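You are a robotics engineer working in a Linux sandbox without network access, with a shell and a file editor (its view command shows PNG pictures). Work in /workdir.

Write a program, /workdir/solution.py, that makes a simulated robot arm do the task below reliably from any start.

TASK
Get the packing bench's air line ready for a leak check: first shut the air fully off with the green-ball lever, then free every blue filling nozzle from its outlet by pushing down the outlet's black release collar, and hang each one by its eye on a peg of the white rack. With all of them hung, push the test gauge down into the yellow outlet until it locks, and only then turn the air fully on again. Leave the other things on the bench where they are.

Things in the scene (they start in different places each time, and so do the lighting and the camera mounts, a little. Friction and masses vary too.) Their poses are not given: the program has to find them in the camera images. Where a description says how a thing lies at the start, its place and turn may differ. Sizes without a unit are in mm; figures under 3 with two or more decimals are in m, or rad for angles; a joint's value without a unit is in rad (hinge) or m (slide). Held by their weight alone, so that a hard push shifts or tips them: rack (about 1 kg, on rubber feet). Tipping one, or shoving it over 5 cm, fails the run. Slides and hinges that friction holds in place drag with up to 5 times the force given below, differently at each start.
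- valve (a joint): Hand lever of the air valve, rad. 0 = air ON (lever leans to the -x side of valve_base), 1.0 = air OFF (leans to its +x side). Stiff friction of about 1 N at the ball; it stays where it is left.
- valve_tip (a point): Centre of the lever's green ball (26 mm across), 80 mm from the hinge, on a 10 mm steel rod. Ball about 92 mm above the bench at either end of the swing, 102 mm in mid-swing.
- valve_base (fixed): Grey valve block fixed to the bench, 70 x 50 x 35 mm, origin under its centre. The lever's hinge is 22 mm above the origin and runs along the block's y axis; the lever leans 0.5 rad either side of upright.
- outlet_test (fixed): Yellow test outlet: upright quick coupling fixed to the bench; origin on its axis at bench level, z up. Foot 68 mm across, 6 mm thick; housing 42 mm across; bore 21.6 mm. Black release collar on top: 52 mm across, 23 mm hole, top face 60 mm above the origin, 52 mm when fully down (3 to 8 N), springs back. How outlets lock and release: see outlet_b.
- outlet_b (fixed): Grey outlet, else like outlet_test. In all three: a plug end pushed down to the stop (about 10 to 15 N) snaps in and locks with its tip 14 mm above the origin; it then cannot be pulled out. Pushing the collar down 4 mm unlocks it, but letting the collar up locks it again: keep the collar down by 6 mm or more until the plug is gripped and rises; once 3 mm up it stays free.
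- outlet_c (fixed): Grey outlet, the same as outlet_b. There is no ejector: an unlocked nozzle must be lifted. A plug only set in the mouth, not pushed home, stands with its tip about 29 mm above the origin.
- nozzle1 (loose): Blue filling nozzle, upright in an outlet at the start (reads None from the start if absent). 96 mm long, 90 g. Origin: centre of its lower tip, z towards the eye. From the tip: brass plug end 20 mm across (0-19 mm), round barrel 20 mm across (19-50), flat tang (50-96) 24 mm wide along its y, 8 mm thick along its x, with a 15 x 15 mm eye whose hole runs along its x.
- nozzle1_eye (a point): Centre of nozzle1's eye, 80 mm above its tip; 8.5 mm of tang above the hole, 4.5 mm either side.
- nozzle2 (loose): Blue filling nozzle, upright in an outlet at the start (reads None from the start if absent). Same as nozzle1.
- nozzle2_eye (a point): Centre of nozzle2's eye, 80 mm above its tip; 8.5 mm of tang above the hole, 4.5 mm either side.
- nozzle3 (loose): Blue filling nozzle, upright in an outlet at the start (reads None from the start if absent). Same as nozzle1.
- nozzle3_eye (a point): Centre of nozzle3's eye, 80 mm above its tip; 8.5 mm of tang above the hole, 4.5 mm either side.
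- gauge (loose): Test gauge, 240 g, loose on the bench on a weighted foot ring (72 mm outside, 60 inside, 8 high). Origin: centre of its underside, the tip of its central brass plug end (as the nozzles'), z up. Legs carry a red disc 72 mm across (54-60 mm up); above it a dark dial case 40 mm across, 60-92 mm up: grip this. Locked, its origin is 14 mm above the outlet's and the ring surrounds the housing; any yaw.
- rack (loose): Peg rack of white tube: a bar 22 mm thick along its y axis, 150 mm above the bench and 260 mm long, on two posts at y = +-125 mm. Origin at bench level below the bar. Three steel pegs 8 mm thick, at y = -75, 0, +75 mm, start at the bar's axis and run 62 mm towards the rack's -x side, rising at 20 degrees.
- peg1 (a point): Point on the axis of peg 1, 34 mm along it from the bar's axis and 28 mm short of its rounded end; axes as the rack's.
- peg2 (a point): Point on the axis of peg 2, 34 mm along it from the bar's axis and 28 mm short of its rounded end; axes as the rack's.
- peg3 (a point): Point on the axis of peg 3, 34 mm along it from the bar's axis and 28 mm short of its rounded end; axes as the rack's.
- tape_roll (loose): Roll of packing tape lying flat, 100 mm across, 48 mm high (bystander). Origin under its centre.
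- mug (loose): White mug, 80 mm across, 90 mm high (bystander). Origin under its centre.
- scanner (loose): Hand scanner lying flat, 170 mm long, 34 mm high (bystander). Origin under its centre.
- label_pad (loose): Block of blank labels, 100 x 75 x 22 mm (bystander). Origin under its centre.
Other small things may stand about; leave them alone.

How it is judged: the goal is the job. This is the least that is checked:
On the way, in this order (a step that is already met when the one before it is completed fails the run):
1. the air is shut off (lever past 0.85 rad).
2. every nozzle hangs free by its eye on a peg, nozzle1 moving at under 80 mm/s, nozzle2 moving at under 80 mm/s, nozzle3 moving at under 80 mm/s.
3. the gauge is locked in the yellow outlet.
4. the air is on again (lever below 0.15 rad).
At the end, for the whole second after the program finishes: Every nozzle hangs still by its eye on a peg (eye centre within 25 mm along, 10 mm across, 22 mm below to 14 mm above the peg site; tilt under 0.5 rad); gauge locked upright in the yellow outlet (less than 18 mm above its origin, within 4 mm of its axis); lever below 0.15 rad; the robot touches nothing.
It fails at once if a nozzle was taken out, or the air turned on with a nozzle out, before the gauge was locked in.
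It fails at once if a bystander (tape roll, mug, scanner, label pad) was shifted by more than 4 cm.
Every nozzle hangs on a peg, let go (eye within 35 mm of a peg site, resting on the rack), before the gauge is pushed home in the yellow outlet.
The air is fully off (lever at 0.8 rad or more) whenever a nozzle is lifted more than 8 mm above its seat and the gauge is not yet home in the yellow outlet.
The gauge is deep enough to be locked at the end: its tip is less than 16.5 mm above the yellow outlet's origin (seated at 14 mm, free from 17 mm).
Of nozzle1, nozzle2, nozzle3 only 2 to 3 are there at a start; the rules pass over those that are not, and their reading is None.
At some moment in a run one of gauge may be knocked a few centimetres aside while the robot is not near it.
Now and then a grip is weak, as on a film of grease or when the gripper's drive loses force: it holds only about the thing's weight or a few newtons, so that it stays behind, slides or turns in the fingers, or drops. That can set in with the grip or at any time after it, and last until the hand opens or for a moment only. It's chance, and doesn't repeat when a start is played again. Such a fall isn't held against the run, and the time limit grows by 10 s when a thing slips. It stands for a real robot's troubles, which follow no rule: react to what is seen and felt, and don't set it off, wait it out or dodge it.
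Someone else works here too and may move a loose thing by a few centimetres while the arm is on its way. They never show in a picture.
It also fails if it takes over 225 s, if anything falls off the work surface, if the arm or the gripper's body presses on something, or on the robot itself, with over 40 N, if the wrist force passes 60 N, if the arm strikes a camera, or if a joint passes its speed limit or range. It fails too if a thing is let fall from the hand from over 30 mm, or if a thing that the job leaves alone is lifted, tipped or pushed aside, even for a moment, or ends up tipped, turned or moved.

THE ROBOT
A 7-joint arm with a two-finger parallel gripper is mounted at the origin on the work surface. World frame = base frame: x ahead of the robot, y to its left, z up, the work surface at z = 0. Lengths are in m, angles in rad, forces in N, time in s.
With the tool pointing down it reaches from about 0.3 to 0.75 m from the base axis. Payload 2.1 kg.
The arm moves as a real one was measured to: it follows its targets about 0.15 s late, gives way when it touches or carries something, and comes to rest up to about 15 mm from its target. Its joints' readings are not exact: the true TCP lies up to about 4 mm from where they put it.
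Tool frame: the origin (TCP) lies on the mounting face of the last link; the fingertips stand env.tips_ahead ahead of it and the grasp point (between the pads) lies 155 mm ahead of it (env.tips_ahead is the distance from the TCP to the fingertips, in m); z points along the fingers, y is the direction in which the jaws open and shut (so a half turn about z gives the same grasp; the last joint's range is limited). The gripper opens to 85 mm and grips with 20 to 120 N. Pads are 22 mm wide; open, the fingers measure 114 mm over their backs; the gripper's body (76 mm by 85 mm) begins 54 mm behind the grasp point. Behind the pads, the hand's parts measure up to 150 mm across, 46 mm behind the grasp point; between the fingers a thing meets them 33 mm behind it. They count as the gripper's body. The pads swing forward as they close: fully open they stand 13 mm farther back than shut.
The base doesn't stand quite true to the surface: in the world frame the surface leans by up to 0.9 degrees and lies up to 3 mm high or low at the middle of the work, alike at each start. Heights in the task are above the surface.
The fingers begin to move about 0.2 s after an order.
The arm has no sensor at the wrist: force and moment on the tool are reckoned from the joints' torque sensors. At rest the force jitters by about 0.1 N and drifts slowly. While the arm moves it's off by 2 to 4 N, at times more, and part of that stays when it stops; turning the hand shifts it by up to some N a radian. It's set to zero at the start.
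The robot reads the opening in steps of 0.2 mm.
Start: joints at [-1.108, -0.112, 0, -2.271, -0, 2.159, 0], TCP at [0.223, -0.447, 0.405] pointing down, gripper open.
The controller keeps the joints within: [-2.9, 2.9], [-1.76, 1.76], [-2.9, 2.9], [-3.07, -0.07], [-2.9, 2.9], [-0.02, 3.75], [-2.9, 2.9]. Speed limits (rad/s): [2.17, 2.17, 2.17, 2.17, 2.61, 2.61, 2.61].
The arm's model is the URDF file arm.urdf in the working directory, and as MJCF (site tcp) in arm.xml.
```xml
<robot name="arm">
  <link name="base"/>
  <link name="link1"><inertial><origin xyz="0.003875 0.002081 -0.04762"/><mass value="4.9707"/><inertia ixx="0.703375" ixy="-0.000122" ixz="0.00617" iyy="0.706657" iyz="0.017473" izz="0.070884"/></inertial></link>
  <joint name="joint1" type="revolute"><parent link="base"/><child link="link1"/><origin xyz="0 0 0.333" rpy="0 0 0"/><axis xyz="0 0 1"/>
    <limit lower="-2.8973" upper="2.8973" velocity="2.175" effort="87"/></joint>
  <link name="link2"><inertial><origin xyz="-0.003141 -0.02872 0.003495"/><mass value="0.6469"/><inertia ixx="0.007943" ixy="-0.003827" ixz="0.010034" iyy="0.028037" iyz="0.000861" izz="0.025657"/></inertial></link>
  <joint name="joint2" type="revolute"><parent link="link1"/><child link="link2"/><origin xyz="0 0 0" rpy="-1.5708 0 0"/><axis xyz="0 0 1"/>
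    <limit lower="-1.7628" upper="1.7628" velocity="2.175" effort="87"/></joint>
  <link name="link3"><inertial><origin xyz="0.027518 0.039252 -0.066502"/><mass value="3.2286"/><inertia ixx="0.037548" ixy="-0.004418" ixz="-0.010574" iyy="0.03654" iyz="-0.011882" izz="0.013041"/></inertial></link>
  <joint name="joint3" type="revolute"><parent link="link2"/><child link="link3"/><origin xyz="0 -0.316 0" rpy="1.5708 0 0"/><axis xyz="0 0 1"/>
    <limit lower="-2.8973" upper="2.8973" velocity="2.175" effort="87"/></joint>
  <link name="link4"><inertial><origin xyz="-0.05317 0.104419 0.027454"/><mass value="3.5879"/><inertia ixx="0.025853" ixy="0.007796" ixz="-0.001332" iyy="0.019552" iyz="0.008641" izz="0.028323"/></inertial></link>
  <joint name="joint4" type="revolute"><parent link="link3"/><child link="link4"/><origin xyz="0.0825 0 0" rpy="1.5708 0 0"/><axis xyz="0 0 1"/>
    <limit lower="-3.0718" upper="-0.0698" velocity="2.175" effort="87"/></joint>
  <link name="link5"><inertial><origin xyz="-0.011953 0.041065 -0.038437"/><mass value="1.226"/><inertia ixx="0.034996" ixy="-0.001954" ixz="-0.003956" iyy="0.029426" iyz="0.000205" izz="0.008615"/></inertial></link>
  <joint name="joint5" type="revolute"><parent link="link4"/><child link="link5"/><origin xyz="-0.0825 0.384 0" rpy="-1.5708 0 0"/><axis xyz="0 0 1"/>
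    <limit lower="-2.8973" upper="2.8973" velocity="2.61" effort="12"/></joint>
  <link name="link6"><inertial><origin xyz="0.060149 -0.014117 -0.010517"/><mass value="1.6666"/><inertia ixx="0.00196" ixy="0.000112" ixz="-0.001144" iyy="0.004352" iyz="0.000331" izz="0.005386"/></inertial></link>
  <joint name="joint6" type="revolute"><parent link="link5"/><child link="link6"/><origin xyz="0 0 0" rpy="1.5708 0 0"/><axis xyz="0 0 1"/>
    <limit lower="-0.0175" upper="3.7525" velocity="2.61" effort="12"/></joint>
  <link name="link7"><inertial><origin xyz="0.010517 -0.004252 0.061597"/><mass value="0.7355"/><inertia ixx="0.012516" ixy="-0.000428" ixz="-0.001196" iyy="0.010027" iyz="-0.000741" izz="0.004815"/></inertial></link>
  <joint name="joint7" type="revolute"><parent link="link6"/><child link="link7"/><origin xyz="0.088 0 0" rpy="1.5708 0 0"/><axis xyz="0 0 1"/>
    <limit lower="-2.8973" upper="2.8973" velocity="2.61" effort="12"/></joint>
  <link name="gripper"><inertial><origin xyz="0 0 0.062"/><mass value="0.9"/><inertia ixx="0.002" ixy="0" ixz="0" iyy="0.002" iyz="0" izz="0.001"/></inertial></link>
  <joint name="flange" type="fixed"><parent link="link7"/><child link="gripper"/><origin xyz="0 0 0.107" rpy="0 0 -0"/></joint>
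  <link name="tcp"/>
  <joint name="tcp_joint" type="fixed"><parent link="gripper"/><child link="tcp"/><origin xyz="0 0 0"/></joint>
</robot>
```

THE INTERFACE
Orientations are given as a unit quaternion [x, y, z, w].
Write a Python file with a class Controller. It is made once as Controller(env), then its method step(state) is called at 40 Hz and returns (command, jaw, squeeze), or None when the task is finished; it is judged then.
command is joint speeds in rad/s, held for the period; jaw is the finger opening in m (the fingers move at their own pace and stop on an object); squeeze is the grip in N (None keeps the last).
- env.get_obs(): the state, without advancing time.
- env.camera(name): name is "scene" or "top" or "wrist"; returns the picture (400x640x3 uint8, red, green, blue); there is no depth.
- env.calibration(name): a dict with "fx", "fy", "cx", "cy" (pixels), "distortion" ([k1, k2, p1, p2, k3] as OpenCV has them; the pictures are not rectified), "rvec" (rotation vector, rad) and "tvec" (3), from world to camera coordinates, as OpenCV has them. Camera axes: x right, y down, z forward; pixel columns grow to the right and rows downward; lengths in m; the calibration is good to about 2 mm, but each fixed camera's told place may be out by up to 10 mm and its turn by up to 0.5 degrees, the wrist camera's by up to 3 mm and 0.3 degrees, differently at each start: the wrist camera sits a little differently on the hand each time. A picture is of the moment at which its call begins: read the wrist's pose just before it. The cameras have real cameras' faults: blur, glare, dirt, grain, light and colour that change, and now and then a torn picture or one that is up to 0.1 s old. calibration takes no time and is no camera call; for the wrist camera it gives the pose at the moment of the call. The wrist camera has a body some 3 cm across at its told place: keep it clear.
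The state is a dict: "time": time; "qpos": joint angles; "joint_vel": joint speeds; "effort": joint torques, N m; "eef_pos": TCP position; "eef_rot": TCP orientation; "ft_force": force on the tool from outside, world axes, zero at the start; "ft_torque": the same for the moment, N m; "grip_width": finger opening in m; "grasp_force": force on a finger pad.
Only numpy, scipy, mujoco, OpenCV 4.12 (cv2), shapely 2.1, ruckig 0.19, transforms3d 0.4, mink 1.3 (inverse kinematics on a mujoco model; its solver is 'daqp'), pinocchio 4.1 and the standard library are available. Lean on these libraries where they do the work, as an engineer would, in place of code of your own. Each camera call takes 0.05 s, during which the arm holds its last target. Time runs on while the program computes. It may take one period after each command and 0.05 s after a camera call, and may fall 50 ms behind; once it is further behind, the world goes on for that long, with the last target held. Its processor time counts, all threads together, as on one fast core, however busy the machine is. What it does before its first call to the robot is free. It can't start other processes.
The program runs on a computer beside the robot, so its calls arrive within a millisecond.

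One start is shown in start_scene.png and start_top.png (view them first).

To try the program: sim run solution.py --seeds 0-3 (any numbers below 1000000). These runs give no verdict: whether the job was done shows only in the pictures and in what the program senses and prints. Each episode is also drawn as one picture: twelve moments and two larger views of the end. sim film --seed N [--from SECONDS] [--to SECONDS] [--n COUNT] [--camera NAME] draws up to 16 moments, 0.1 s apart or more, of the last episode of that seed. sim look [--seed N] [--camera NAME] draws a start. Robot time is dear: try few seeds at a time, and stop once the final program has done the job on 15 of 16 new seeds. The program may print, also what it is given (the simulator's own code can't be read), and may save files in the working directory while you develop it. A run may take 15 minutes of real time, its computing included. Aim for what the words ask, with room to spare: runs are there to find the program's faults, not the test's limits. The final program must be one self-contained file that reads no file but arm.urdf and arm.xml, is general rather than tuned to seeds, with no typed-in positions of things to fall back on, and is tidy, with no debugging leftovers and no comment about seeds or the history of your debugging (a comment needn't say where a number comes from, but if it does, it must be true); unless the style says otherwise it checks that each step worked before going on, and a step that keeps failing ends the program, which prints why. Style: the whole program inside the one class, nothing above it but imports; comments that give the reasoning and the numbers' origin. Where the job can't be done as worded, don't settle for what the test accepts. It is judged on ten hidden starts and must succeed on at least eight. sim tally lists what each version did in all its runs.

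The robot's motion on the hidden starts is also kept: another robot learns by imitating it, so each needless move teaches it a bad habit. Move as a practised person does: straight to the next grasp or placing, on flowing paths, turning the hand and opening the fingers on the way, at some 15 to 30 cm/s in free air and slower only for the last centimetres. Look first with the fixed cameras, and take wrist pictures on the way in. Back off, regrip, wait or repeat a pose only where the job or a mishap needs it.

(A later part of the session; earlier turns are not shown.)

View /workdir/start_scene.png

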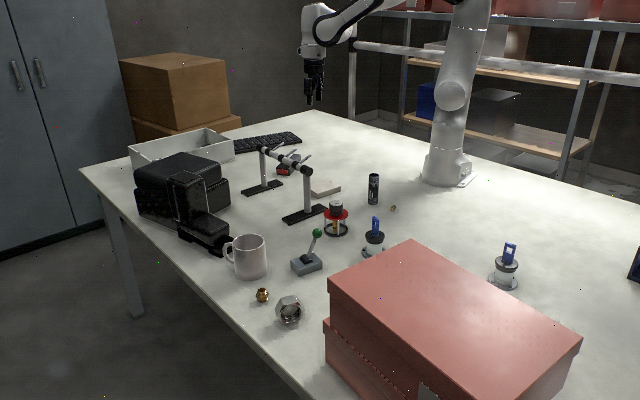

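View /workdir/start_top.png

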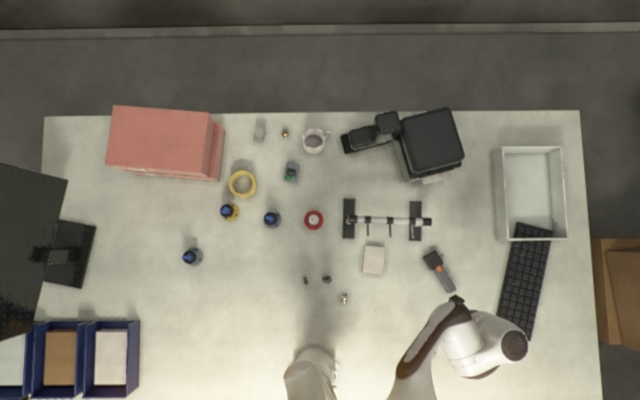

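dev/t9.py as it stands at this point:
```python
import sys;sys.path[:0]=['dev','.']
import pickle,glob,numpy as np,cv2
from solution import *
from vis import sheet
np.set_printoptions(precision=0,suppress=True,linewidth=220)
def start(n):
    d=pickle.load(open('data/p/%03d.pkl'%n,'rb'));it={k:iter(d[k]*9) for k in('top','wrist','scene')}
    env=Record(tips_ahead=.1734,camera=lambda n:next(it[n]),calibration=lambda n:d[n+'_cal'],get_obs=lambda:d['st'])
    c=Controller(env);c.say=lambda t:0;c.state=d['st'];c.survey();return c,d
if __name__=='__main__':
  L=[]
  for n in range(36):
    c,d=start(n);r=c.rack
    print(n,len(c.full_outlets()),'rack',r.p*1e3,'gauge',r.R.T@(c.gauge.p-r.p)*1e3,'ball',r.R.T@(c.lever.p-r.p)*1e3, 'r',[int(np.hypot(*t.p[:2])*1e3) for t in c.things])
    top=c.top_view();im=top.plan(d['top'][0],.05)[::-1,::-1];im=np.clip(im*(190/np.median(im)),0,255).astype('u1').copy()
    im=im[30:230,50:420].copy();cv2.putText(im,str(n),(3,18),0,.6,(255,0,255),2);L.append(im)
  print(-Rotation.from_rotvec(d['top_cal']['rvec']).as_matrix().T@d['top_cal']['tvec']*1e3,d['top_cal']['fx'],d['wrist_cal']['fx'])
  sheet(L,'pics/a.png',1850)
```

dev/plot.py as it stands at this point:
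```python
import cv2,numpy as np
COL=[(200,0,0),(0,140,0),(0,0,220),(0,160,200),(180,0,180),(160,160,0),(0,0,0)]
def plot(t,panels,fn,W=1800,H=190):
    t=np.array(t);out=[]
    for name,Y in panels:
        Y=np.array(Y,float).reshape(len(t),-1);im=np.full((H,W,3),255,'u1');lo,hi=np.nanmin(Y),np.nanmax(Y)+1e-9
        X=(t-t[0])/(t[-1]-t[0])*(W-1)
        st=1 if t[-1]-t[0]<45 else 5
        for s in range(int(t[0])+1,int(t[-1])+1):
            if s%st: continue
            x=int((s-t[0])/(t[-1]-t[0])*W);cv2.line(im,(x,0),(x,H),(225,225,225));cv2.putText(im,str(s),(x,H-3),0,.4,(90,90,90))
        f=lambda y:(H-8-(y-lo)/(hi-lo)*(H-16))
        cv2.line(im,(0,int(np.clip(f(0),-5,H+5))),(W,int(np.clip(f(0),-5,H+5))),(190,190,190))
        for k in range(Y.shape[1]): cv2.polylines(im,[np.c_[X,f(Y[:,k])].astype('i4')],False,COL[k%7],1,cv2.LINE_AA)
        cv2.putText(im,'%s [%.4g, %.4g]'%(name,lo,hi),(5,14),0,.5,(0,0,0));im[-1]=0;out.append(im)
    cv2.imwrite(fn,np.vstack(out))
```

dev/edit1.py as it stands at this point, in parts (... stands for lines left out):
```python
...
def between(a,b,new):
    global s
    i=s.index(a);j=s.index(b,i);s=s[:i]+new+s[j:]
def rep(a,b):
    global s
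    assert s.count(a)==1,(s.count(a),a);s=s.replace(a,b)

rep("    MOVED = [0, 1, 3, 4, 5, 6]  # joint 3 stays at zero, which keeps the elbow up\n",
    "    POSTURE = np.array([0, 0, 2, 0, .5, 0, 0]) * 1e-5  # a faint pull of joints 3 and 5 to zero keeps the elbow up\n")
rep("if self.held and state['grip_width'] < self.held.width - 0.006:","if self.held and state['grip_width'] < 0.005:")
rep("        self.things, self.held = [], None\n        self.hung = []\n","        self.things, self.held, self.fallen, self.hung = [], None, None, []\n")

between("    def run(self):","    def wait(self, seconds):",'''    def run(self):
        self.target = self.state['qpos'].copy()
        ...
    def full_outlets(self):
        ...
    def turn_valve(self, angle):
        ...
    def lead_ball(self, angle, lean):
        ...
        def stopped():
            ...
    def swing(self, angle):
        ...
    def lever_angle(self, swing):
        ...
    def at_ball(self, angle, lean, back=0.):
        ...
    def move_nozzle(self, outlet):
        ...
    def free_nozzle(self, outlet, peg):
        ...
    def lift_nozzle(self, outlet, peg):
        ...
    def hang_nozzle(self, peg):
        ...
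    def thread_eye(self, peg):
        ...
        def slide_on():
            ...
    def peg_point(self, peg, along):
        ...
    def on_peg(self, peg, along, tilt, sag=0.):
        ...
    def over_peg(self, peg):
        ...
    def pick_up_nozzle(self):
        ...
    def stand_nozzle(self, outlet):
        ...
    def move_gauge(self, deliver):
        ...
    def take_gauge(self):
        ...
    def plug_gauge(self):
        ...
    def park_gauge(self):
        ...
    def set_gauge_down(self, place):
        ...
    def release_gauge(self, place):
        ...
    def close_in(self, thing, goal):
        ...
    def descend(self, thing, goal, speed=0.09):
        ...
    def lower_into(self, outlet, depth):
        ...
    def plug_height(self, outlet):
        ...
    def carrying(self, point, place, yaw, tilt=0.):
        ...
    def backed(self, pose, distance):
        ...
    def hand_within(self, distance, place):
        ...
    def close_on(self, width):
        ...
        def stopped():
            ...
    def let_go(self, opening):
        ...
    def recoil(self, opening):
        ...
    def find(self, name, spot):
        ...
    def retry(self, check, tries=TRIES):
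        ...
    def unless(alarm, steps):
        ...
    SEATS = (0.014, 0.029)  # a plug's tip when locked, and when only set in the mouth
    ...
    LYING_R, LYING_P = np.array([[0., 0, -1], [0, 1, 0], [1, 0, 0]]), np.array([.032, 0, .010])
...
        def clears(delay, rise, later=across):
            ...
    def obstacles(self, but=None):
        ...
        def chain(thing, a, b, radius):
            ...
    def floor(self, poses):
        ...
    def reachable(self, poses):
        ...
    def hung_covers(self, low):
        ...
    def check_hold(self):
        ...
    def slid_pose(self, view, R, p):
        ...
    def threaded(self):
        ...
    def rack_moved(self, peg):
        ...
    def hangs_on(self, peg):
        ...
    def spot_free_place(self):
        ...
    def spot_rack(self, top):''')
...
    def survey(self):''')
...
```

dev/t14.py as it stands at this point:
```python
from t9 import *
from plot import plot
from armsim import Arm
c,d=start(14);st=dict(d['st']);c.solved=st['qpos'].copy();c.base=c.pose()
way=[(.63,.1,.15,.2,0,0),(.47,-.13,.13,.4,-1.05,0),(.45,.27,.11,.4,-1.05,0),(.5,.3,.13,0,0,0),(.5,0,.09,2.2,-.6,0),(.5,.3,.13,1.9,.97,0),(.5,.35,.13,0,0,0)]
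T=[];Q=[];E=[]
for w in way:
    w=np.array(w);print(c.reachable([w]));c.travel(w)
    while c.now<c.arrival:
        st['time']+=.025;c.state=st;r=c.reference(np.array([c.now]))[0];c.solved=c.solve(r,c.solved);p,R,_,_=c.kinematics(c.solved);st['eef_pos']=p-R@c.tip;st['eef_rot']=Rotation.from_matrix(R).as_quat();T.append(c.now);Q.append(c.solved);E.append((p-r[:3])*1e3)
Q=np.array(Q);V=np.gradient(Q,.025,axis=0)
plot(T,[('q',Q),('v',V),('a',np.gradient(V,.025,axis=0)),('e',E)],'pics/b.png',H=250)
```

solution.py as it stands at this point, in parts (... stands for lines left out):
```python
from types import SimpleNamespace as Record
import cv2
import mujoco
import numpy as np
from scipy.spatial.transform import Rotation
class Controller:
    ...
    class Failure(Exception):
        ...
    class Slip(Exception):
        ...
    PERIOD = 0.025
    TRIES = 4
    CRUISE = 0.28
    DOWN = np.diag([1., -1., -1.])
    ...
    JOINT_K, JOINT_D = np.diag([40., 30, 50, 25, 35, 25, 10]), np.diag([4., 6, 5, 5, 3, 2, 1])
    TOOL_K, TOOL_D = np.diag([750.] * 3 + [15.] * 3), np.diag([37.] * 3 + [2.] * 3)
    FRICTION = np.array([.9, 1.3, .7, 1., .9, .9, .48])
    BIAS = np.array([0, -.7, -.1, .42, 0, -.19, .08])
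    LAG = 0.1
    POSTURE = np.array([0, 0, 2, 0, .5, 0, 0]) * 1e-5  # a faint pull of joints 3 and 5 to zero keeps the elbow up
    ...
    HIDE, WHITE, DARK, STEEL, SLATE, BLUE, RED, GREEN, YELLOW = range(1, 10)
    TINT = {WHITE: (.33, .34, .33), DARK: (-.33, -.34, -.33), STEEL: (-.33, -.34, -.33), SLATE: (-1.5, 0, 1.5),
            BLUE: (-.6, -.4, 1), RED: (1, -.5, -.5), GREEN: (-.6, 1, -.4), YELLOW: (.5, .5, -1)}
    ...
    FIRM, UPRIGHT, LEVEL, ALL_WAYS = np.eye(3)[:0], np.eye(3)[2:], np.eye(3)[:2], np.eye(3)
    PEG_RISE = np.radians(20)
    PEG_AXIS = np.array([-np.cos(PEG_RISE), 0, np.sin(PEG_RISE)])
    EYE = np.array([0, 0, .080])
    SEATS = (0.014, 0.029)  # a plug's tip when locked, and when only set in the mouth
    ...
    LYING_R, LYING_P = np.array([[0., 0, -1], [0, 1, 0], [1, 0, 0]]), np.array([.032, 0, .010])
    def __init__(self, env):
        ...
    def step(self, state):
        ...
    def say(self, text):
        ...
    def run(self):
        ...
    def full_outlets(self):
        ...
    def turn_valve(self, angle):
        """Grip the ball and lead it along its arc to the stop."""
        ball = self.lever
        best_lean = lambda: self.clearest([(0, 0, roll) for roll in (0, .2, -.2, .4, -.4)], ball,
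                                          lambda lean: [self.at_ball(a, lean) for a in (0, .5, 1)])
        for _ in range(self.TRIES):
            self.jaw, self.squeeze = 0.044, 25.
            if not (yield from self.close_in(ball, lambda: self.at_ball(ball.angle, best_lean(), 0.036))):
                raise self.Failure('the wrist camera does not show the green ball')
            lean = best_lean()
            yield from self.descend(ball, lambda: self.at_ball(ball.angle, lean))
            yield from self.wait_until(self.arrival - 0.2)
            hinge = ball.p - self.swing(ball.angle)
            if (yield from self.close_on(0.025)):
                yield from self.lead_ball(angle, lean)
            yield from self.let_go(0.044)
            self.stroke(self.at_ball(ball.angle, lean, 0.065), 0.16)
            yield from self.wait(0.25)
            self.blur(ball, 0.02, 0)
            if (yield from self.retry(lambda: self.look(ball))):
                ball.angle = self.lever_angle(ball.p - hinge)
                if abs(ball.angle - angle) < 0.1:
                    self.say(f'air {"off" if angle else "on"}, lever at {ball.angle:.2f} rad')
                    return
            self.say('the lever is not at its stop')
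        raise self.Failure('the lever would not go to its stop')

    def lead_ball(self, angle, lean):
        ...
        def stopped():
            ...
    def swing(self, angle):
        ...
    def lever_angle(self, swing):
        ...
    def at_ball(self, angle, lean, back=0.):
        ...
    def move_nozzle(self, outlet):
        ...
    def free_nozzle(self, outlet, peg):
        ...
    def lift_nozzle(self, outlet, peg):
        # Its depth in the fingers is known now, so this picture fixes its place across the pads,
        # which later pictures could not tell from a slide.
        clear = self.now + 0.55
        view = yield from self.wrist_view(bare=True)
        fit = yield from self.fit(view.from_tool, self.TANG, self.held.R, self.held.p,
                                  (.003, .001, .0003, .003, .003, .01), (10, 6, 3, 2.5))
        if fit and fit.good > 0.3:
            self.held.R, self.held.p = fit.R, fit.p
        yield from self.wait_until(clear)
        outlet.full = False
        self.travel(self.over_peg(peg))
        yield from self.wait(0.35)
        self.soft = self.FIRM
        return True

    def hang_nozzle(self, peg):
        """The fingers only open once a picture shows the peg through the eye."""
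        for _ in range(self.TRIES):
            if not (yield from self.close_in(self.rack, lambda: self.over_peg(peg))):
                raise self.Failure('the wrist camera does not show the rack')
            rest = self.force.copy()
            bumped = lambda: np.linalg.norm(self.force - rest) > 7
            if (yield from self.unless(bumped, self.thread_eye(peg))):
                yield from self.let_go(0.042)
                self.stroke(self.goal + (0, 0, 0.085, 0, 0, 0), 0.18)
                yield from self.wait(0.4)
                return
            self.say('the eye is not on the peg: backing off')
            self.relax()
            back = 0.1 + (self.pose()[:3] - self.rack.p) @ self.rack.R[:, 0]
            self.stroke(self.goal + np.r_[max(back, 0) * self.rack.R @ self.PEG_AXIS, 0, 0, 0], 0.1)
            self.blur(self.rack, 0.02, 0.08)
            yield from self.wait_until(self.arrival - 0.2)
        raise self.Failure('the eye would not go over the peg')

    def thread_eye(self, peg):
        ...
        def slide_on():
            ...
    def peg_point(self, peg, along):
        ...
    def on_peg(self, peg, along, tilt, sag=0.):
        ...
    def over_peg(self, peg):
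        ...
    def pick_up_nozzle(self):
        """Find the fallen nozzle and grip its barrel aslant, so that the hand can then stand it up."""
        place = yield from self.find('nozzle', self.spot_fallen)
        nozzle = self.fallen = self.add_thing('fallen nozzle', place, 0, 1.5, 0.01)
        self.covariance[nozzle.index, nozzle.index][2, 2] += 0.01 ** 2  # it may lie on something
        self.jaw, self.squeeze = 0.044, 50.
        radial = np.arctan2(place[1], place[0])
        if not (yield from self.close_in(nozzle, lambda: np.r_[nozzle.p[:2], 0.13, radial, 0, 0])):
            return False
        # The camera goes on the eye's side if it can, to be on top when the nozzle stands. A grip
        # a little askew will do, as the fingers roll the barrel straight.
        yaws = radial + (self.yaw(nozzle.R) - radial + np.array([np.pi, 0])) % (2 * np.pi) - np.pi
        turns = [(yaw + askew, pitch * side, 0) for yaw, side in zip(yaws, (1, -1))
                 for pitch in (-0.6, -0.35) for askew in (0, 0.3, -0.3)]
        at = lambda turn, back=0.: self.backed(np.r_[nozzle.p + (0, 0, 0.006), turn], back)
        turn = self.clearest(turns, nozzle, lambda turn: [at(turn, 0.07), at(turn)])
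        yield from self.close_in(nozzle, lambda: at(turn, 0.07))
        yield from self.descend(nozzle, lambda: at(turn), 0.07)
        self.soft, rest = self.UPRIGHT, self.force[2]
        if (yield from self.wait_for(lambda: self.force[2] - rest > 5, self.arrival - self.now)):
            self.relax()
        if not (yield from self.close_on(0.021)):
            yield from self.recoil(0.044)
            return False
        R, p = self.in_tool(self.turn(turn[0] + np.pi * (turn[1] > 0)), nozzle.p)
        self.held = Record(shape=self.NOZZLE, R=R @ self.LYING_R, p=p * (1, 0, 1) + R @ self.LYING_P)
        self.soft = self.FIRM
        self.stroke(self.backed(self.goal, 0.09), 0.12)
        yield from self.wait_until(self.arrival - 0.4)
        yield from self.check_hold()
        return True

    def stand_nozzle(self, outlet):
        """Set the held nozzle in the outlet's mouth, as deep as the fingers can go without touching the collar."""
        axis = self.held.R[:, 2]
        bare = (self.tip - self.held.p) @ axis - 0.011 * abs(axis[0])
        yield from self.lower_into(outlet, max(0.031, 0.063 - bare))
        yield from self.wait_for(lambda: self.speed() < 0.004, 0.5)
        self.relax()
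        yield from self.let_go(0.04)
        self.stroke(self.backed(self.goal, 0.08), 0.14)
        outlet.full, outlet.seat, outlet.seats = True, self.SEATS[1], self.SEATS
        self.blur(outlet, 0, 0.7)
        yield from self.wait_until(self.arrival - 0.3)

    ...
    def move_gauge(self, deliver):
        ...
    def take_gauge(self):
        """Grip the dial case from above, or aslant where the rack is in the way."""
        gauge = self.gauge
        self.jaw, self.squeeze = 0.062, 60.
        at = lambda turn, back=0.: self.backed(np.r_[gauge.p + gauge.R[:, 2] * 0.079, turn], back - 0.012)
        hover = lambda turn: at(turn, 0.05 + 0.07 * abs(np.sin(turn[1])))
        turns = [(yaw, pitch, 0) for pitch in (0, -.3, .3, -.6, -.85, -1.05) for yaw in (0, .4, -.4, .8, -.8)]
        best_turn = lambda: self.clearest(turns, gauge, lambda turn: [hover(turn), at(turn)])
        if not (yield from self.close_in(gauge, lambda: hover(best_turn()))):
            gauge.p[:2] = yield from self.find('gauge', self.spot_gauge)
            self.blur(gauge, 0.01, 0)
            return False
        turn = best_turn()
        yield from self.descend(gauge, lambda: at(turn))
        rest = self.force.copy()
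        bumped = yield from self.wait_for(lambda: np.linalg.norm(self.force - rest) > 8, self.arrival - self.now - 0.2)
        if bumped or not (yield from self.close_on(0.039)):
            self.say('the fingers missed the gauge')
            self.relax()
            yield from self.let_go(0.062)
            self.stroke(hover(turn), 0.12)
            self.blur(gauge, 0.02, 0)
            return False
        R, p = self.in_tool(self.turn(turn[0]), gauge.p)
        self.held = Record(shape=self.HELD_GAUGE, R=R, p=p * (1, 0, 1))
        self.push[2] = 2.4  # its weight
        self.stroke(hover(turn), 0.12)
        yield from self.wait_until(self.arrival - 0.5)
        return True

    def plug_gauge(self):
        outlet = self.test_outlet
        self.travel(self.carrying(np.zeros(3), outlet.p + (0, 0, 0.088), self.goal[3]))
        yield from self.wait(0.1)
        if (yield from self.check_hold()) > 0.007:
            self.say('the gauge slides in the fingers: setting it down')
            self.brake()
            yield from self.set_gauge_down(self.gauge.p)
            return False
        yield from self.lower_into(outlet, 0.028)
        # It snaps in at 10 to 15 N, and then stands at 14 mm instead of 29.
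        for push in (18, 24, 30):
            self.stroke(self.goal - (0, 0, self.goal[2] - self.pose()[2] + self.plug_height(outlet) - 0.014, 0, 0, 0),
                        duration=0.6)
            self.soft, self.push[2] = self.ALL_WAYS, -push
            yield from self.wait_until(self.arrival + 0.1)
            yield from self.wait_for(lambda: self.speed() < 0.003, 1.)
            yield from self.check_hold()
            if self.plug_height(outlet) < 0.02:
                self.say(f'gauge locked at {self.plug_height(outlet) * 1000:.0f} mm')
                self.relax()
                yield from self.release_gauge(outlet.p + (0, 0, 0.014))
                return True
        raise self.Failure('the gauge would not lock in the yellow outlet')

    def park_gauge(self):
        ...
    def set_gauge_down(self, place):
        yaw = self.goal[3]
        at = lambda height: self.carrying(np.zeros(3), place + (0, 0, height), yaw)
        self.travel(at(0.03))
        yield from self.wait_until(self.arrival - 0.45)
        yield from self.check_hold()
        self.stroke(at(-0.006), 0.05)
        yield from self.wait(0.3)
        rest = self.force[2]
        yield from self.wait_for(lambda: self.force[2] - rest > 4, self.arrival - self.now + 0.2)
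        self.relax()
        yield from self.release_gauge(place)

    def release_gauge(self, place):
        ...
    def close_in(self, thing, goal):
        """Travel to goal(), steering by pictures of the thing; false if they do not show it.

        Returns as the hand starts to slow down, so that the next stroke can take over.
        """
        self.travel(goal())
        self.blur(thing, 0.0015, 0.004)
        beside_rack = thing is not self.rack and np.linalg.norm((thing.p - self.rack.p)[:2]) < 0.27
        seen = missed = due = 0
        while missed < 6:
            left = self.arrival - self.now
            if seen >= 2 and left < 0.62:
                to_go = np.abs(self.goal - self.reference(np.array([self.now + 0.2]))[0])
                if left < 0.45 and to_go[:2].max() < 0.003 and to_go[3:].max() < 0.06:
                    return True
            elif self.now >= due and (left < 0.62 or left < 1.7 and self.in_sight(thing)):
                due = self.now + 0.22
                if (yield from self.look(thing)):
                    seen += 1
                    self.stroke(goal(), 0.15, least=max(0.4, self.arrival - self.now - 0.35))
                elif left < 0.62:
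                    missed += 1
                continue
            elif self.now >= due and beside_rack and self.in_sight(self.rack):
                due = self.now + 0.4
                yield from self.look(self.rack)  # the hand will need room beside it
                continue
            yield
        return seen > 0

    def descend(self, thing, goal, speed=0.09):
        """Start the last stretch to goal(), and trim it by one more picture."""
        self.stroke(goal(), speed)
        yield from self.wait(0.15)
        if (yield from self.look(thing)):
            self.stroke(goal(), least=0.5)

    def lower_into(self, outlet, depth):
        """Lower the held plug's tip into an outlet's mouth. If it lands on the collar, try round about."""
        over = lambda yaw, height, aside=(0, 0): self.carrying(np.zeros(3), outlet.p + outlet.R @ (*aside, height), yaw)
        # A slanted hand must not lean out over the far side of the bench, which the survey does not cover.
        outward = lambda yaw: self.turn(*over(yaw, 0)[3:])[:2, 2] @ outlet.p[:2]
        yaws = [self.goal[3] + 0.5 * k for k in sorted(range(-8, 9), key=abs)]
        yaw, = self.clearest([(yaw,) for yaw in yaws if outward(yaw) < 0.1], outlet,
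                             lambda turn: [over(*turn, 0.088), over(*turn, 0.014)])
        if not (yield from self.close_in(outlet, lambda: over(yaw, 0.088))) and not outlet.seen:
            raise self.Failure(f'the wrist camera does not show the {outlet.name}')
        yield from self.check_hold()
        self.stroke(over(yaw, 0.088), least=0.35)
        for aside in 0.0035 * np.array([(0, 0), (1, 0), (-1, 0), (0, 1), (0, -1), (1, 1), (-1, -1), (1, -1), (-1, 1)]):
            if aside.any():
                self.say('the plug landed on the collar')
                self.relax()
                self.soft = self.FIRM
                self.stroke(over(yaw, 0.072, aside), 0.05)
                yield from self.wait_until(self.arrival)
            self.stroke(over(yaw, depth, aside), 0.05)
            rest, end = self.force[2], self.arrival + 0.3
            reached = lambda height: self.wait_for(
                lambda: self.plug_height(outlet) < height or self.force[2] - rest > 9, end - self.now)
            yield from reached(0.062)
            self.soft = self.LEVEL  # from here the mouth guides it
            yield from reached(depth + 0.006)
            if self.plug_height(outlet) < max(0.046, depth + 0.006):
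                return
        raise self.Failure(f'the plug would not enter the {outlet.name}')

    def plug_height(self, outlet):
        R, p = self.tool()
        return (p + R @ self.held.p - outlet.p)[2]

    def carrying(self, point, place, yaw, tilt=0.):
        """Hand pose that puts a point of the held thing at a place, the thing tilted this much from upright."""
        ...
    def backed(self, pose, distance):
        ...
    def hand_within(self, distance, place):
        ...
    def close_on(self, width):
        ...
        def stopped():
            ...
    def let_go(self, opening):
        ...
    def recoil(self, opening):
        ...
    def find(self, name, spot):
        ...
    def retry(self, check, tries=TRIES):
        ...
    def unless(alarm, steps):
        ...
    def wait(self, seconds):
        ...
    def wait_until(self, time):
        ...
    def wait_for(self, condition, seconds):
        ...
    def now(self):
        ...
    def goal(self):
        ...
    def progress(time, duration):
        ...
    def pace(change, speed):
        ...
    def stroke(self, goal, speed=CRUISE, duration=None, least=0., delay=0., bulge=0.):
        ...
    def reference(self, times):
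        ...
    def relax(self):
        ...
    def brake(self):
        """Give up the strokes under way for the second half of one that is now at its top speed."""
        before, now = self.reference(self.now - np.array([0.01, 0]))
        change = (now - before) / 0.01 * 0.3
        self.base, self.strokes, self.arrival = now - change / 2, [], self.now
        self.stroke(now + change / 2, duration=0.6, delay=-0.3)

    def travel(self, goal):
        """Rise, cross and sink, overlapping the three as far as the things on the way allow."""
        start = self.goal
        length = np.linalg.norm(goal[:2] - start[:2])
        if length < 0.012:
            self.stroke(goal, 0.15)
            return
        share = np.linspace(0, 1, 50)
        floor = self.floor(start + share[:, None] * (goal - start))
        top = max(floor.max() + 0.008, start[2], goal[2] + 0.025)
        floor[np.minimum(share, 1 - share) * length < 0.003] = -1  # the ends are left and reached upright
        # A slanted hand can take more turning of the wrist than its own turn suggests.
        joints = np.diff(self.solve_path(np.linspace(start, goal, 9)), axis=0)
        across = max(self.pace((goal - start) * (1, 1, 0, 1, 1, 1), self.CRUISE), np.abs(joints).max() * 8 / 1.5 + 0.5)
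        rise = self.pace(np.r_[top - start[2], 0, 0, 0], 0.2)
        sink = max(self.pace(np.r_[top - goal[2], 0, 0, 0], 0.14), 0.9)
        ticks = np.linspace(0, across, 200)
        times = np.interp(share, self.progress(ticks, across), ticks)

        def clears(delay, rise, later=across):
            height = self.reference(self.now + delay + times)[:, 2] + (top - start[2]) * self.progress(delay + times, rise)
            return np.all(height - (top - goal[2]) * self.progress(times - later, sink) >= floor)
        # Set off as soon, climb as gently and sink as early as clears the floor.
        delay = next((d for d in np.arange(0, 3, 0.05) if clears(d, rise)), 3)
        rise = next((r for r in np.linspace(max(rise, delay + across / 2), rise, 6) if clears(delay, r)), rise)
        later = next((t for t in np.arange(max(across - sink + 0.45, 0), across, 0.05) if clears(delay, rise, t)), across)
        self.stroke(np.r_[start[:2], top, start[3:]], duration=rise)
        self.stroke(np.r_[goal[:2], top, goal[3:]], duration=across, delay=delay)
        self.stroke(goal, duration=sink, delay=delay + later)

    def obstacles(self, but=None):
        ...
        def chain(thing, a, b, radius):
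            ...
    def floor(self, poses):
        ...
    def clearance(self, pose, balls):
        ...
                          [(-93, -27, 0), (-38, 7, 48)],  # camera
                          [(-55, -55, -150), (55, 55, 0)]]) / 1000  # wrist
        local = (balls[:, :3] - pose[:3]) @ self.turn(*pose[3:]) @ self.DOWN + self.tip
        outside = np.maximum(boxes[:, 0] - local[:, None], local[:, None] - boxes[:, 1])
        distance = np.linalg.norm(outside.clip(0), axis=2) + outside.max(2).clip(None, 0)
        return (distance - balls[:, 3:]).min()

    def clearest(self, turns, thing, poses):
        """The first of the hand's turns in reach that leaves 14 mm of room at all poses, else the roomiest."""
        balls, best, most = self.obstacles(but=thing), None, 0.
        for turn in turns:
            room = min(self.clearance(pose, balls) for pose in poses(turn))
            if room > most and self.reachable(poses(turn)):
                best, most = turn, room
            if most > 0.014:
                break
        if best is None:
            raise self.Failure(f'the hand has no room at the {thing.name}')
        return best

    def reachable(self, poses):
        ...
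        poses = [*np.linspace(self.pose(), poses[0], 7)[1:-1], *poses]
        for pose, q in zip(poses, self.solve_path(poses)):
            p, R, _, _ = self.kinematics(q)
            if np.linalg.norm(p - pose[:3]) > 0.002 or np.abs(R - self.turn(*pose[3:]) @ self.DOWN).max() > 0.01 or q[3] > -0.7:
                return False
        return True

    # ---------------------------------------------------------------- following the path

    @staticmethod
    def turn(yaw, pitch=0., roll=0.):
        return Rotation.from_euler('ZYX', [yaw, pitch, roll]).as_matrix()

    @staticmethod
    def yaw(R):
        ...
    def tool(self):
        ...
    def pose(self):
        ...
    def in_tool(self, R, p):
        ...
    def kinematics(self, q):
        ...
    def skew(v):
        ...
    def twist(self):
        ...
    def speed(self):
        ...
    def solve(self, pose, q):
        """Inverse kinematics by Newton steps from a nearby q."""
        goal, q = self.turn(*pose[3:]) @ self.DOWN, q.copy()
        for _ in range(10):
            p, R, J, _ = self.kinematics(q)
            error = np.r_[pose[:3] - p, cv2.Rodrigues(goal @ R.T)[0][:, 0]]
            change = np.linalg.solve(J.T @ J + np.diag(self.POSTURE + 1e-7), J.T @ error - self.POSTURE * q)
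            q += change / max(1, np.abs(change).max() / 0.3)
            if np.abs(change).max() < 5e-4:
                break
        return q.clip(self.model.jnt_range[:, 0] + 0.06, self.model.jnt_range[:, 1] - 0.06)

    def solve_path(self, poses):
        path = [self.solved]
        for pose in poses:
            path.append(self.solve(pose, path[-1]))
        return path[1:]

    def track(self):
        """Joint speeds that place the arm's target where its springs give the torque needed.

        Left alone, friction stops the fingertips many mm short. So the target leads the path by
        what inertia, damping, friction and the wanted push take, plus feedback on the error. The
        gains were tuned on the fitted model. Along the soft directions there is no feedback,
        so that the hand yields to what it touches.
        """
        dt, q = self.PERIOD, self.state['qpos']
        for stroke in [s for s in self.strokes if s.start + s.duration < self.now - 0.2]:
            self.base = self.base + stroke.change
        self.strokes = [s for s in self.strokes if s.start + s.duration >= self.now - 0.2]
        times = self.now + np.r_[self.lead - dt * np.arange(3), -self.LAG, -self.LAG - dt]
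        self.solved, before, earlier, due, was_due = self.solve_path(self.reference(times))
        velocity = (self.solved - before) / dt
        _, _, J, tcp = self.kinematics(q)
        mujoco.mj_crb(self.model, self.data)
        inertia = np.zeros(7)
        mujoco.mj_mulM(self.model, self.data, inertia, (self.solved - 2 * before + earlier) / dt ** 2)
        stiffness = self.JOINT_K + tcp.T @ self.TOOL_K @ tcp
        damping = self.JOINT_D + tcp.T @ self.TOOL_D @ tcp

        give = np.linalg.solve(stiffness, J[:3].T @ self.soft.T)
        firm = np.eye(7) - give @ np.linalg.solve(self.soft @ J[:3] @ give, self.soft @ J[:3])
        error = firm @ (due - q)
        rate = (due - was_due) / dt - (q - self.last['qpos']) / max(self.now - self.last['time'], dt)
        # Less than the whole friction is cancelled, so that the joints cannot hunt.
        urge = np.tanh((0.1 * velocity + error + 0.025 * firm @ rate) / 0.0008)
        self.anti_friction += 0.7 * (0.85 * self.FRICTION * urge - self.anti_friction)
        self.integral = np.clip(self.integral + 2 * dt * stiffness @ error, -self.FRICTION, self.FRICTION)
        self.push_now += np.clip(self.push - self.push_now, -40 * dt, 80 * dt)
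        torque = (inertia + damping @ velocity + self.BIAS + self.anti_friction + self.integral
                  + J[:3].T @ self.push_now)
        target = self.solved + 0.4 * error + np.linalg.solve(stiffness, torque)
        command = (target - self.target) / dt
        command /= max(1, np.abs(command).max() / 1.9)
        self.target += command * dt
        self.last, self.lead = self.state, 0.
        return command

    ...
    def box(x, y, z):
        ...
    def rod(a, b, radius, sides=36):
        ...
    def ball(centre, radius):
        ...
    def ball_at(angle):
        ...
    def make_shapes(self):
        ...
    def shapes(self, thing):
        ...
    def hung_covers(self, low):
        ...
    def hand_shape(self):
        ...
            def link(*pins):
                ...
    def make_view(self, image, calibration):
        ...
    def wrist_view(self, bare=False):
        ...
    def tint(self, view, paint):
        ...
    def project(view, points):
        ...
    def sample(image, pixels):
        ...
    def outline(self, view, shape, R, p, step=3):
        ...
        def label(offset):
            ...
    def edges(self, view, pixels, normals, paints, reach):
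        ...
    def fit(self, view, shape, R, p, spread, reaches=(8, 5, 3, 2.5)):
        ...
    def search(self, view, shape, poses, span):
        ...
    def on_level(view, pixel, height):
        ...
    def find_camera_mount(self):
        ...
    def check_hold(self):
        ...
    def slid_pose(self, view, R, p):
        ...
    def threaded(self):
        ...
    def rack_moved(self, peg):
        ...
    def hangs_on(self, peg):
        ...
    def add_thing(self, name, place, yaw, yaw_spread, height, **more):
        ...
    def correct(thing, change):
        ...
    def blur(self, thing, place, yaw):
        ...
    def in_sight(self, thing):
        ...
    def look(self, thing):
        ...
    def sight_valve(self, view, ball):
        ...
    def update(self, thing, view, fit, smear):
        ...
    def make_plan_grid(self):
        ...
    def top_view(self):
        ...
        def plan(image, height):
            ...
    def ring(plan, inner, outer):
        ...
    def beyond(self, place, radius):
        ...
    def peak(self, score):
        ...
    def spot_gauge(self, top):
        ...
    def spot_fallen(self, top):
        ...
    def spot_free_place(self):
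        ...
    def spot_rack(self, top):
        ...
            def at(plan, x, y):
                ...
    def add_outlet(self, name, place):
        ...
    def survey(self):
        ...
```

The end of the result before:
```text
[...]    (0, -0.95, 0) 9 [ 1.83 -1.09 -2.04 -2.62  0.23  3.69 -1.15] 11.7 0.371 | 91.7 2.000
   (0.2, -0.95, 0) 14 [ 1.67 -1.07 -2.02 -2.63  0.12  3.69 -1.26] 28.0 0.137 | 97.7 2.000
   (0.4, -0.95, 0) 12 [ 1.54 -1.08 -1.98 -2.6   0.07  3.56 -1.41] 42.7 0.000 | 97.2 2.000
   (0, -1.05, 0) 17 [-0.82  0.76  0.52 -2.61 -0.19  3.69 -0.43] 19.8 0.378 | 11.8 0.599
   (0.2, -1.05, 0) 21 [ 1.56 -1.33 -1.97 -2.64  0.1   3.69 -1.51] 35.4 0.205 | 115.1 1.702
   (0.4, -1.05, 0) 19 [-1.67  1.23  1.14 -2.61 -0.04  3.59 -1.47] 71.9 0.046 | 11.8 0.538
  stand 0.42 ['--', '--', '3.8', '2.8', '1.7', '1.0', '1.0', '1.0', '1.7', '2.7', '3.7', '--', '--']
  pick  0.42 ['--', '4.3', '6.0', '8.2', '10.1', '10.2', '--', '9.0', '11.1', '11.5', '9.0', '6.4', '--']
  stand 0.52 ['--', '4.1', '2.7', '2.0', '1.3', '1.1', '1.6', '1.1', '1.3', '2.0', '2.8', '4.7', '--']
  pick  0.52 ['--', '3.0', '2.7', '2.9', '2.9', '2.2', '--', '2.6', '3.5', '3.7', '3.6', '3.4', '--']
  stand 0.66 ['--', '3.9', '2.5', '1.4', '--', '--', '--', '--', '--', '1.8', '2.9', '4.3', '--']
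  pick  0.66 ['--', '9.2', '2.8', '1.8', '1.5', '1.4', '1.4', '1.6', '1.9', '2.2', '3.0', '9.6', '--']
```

```bash
cd /workdir && cat > dev/ed.py <<'EOF'
class Ed:
    def __enter__(e): e.s=open('/workdir/solution.py').read(); return e
    def __exit__(e,t,*a):
        if t is None: open('/workdir/solution.py','w').write(e.s)
    def rep(e,a,b,n=1):
        assert e.s.count(a)==n,(e.s.count(a),a);e.s=e.s.replace(a,b)
    def between(e,a,b,new):
        assert e.s.count(a)==1,(e.s.count(a),a)
        i=e.s.index(a);j=e.s.index(b,i);e.s=e.s[:i]+new+e.s[j:]
EOF
python3 - <<'EOF'
import sys;sys.path.insert(0,'dev')
from ed import Ed
with Ed() as e:
    e.between("    POSTURE =","\n","    MOVED = [0, 1, 3, 4, 5, 6]  # joint 3 stays at zero, which keeps the elbow up")
    e.between("            change = np.linalg.solve(J.T @ J + np.diag(self.POSTURE","        return q.clip(",'''            J = J[:, self.MOVED]
            change = np.linalg.solve(J.T @ J + 1e-5 * np.eye(6), J.T @ error)
            q[self.MOVED] += change / max(1, np.abs(change).max() / 0.3)
            if np.abs(error).max() < 3e-4:
                break
''')
    e.between("    def solve_path(self","    def track(self):",'''    def solve_path(self, poses, q):
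        path = [q]
        for pose in poses:
            path.append(self.solve(pose, path[-1]))
        return path[1:]

    def joint_path(self, start, end, q=None):
        """Joint angles along a straight move; None if they near a limit, a straight elbow or a straight wrist."""
        poses = np.linspace(start, end, 2 + int(np.abs(end - start).max() / 0.12) + 3)
        path = self.solve_path(poses, self.solved if q is None else q)
        margin = np.minimum(path - self.model.jnt_range[:, 0], self.model.jnt_range[:, 1] - path).min()
        _, _, _, elbow, _, wrist, _ = np.max(path, axis=0)
        return path if margin > 0.07 and elbow < -0.7 and wrist < 2.95 else None

''')
    e.rep("self.solve_path(self.reference(times))","self.solve_path(self.reference(times), self.solved)")
    e.rep('''    def travel(self, goal):
        """Rise, cross and sink''','''    def travel(self, goal):
        """Set off for a pose. Where a slanted hand would wind the wrist up on the way, it goes upright."""
        if not self.joint_path(self.goal, goal):
            for x, y, z, yaw, _, _ in (self.goal, goal):
                self.arc_to(np.array([x, y, max(z, 0.2), yaw, 0, 0]))
                yield from self.wait_until(self.arrival - 0.3)
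        self.arc_to(goal)

    def arc_to(self, goal):
        """Rise, cross and sink''')
    e.between("        length = np.linalg.norm(goal[:2] - start[:2])","        share = np.linspace(0, 1, 50)",'''        joints = self.joint_path(start, goal)
        if not joints:
            raise self.Failure('the next pose is out of the arm\\'s reach')
        # A slanted hand can take more turning of the joints than its own turn suggests.
        least = np.abs(np.diff(joints, axis=0)).max() * (len(joints) - 1) / 1.5
        least += min(least, 0.6)
        length = np.linalg.norm(goal[:2] - start[:2])
        if length < 0.012:
            self.stroke(goal, 0.15, least=least)
            return
''')
    e.between("        # A slanted hand can take more turning of the wrist","        rise = self.pace(","        across = max(self.pace((goal - start) * (1, 1, 0, 1, 1, 1), self.CRUISE), least)\n")
    e.s=e.s.replace("self.travel(","yield from self.travel(")
    e.between("    def clearest(self","    # ---------------------------------------------------------------- following",'''    def roomy_turn(self, turns, thing, poses):
        """A function that gives the first of the hand's turns with 14 mm of room at all poses, else the roomiest.

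        As pictures move the things, it keeps to its choice while 8 mm are left.
        """
        chosen = None

        def choose():
            nonlocal chosen
            balls = self.obstacles(but=thing)
            room = lambda turn: min(self.clearance(pose, balls) for pose in poses(turn))
            if chosen is None or room(chosen) < 0.008:
                chosen, most = None, 0.
                for turn in turns:
                    if most < 0.014 and room(turn) > most and self.reachable(poses(turn)):
                        chosen, most = turn, room(turn)
            if chosen is None:
                raise self.Failure(f'the hand has no room at the {thing.name}')
            return chosen
        return choose

    def reachable(self, poses):
        """Whether the arm can go from the first pose with its hand upright to that pose, and on to the last."""
        bearing = np.arctan2(poses[0][1], poses[0][0])
        usual = np.array([bearing, 0.2, 0, -2.3, 0, 2.5, bearing - poses[0][3]])
        path = self.joint_path(poses[0] * (1, 1, 1, 1, 0, 0), poses[0], usual)
        return bool(path and self.joint_path(poses[0], poses[-1], path[-1]))

''')
    e.between("        best_lean = lambda:","            if not (yield from self.close_in(ball",'''        for _ in range(self.TRIES):
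            self.jaw, self.squeeze = 0.044, 25.
            best_lean = self.roomy_turn([(0, 0, roll) for roll in (0, .2, -.2, .4, -.4)], ball,
                                        lambda lean: [self.at_ball(a, lean) for a in (0, .5, 1)])
''')
    e.rep("turn = self.clearest(turns, nozzle, lambda turn: [at(turn, 0.07), at(turn)])","turn = self.roomy_turn(turns, nozzle, lambda turn: [at(turn, 0.07), at(turn)])()")
    e.rep("best_turn = lambda: self.clearest(turns, gauge,","best_turn = self.roomy_turn(turns, gauge,")
    e.rep("for yaw in (0, .4, -.4, .8, -.8)]","for yaw in (0, .2, -.2, .4, -.4, .8, -.8)]")
    e.between("        over = lambda yaw, height, aside=(0, 0)","        if not (yield from self.close_in(outlet, lambda: over",'''        over = lambda yaw, height, aside=(0, 0): self.carrying(np.zeros(3), outlet.p + outlet.R @ (*aside, height), yaw)
''')
    e.rep("def lower_into(self, outlet, depth):","def lower_into(self, outlet, depth, yaw):")
    e.rep("max(0.031, 0.063 - bare))","max(0.031, 0.063 - bare), self.yaw_for(outlet.p, outlet))")
    e.rep("""        yield from self.travel(self.carrying(np.zeros(3), outlet.p + (0, 0, 0.088), self.goal[3]))
""","""        yaw = self.yaw_for(outlet.p, outlet)
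        yield from self.travel(self.carrying(np.zeros(3), outlet.p + (0, 0, 0.088), yaw))
""")
    e.rep("self.lower_into(outlet, 0.028)","self.lower_into(outlet, 0.028, yaw)")
    e.rep("        yaw = self.goal[3]\n","        yaw = self.yaw_for(place, self.gauge)\n")
    e.rep("    def plug_height(self",'''    def yaw_for(self, place, thing):
        """The hand's yaw for standing the held thing at a place, with as little turning as there is room for.

        A slanted hand keeps its turn to the arm, and never leans out over the bench's unsurveyed far side.
        """
        at = lambda yaw, height=0.: self.carrying(np.zeros(3), place + (0, 0, height), yaw)
        swing = np.arctan2(place[1], place[0]) - np.arctan2(self.goal[1], self.goal[0])
        first = self.goal[3] + swing * (abs(at(0)[4]) > 0.1)
        yaws = [first + 0.4 * k for k in sorted(range(-10, 11), key=abs)]
        inward = [yaw for yaw in yaws if self.turn(*at(yaw)[3:])[:2, 2] @ place[:2] < 0.1]
        return self.roomy_turn(inward, thing, lambda yaw: [at(yaw, 0.088), at(yaw, 0.014)])()

    def plug_height(self''')
    e.rep("""                    self.stroke(goal(), 0.15, least=max(0.4, self.arrival - self.now - 0.35))
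""","""                    if np.abs(goal() - self.goal)[4:].max() > 0.25:
                        yield from self.travel(goal())
                    self.stroke(goal(), 0.15, least=max(0.4, self.arrival - self.now - 0.35))
""")
EOF
cat > dev/t14.py <<'E'
from t9 import *
from plot import plot
np.set_printoptions(precision=2,suppress=True,linewidth=220)
T=[];Q=[];E=[];t0=0
def go(c,w):
    st=c.state;g=c.travel(np.array(w,float));done=False
    while not done or c.now<c.arrival:
        if not done:
            try:next(g)
            except StopIteration:done=True
        st['time']+=.025;r=c.reference(np.array([c.now]))[0];c.solved=c.solve(r,c.solved);p,R,_,_=c.kinematics(c.solved);st['eef_pos']=p-R@c.tip;st['eef_rot']=Rotation.from_matrix(R).as_quat();T.append(len(T)*.025);Q.append(c.solved);E.append((p-r[:3])*1e3)
for n in(4,14):
    c,d=start(n);c.state=dict(d['st']);c.solved=c.state['qpos'].copy();c.base=c.pose();g=c.gauge;c.jaw=.062
    go(c,np.r_[c.lever.p[:2],.15,0,0,0])
    at = lambda turn, back=0.: c.backed(np.r_[g.p + g.R[:, 2] * 0.079, turn], back - 0.012)
    hover = lambda turn: at(turn, 0.05 + 0.07 * abs(np.sin(turn[1])))
    turns = [(yaw, pitch, 0) for pitch in (0, -.3, .3, -.6, -.85, -1.05) for yaw in (0,.2,-.2, .4, -.4, .8, -.8)]
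    tu=c.roomy_turn(turns,g,lambda t:[hover(t),at(t)])();print(tu,c.clearance(at(tu),c.obstacles(g)))
    go(c,hover(tu));R,p=c.in_tool(c.turn(tu[0]),g.p+hover(tu)[:3]-at(tu)[:3]);c.held=Record(shape=c.HELD_GAUGE,R=R,p=p)
    pl=np.r_[c.spot_free_place(),0];y=c.yaw_for(pl,g);print(y);go(c,c.carrying(np.zeros(3),pl+(0,0,.03),y));c.held=None
    go(c,np.r_[c.outlets[0].p[:2],.13,-.5,0,0])
for w in[(.5,0,.09,2.2,-.6,0),(.5,.3,.13,1.9,.97,0),(.5,.35,.13,0,0,0),(.5,-.1,.09,.5,-.6,0),(.5,.3,.13,-1.3,.97,0),(.5,.35,.13,0,0,0)]:
    print(c.reachable([np.array(w,float)]));go(c,w)
for r in(.42,.52,.66):
    for p,z in((.97,.08),(1.22,.08),(-.97,.08),(-.6,.01),(-.35,.01),(.6,.01)):print(r,p,''.join('.#'[c.reachable([np.r_[r,0,z+.06,y,p,0],np.r_[r,0,z,y,p,0]])] for y in np.arange(-3.2,3.3,.2)))
Q=np.array(Q);V=np.gradient(Q,.025,axis=0).clip(-3,3)
plot(T,[('q',Q),('v',V),('e',E)],'pics/b.png',H=250)
E
python3 dev/t14.py
```

View /workdir/pics/b.png

```text
(0.4, -0.6, 0) 0.02426568646381617
1.0058444490181724
(0.4, -1.05, 0) 0.019495305558162108
1.1999711157397939
True
True
True
True
True
True
0.42 0.97 ...###########################...
0.42 1.22 ...###########################...
0.42 -0.97 .....#########.....#########.....
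0.42 -0.6 .....#########.....#########.....
0.42 -0.35 ....#########.......#########....
0.42 0.6 ....#########################....
0.52 0.97 ...###########################...
0.52 1.22 ...##########.......##########...
0.52 -0.97 ...###########.....###########...
0.52 -0.6 ....##########.....##########....
0.52 -0.35 ...###########.....###########...
0.52 0.6 ...###########################...
0.66 0.97 ...########.#.......#.########...
0.66 1.22 ...#######.............#######...
0.66 -0.97 .......########...########.......
0.66 -0.6 ....###########...###########....
0.66 -0.35 ...############...############...
0.66 0.6 ...##########.......##########...
```

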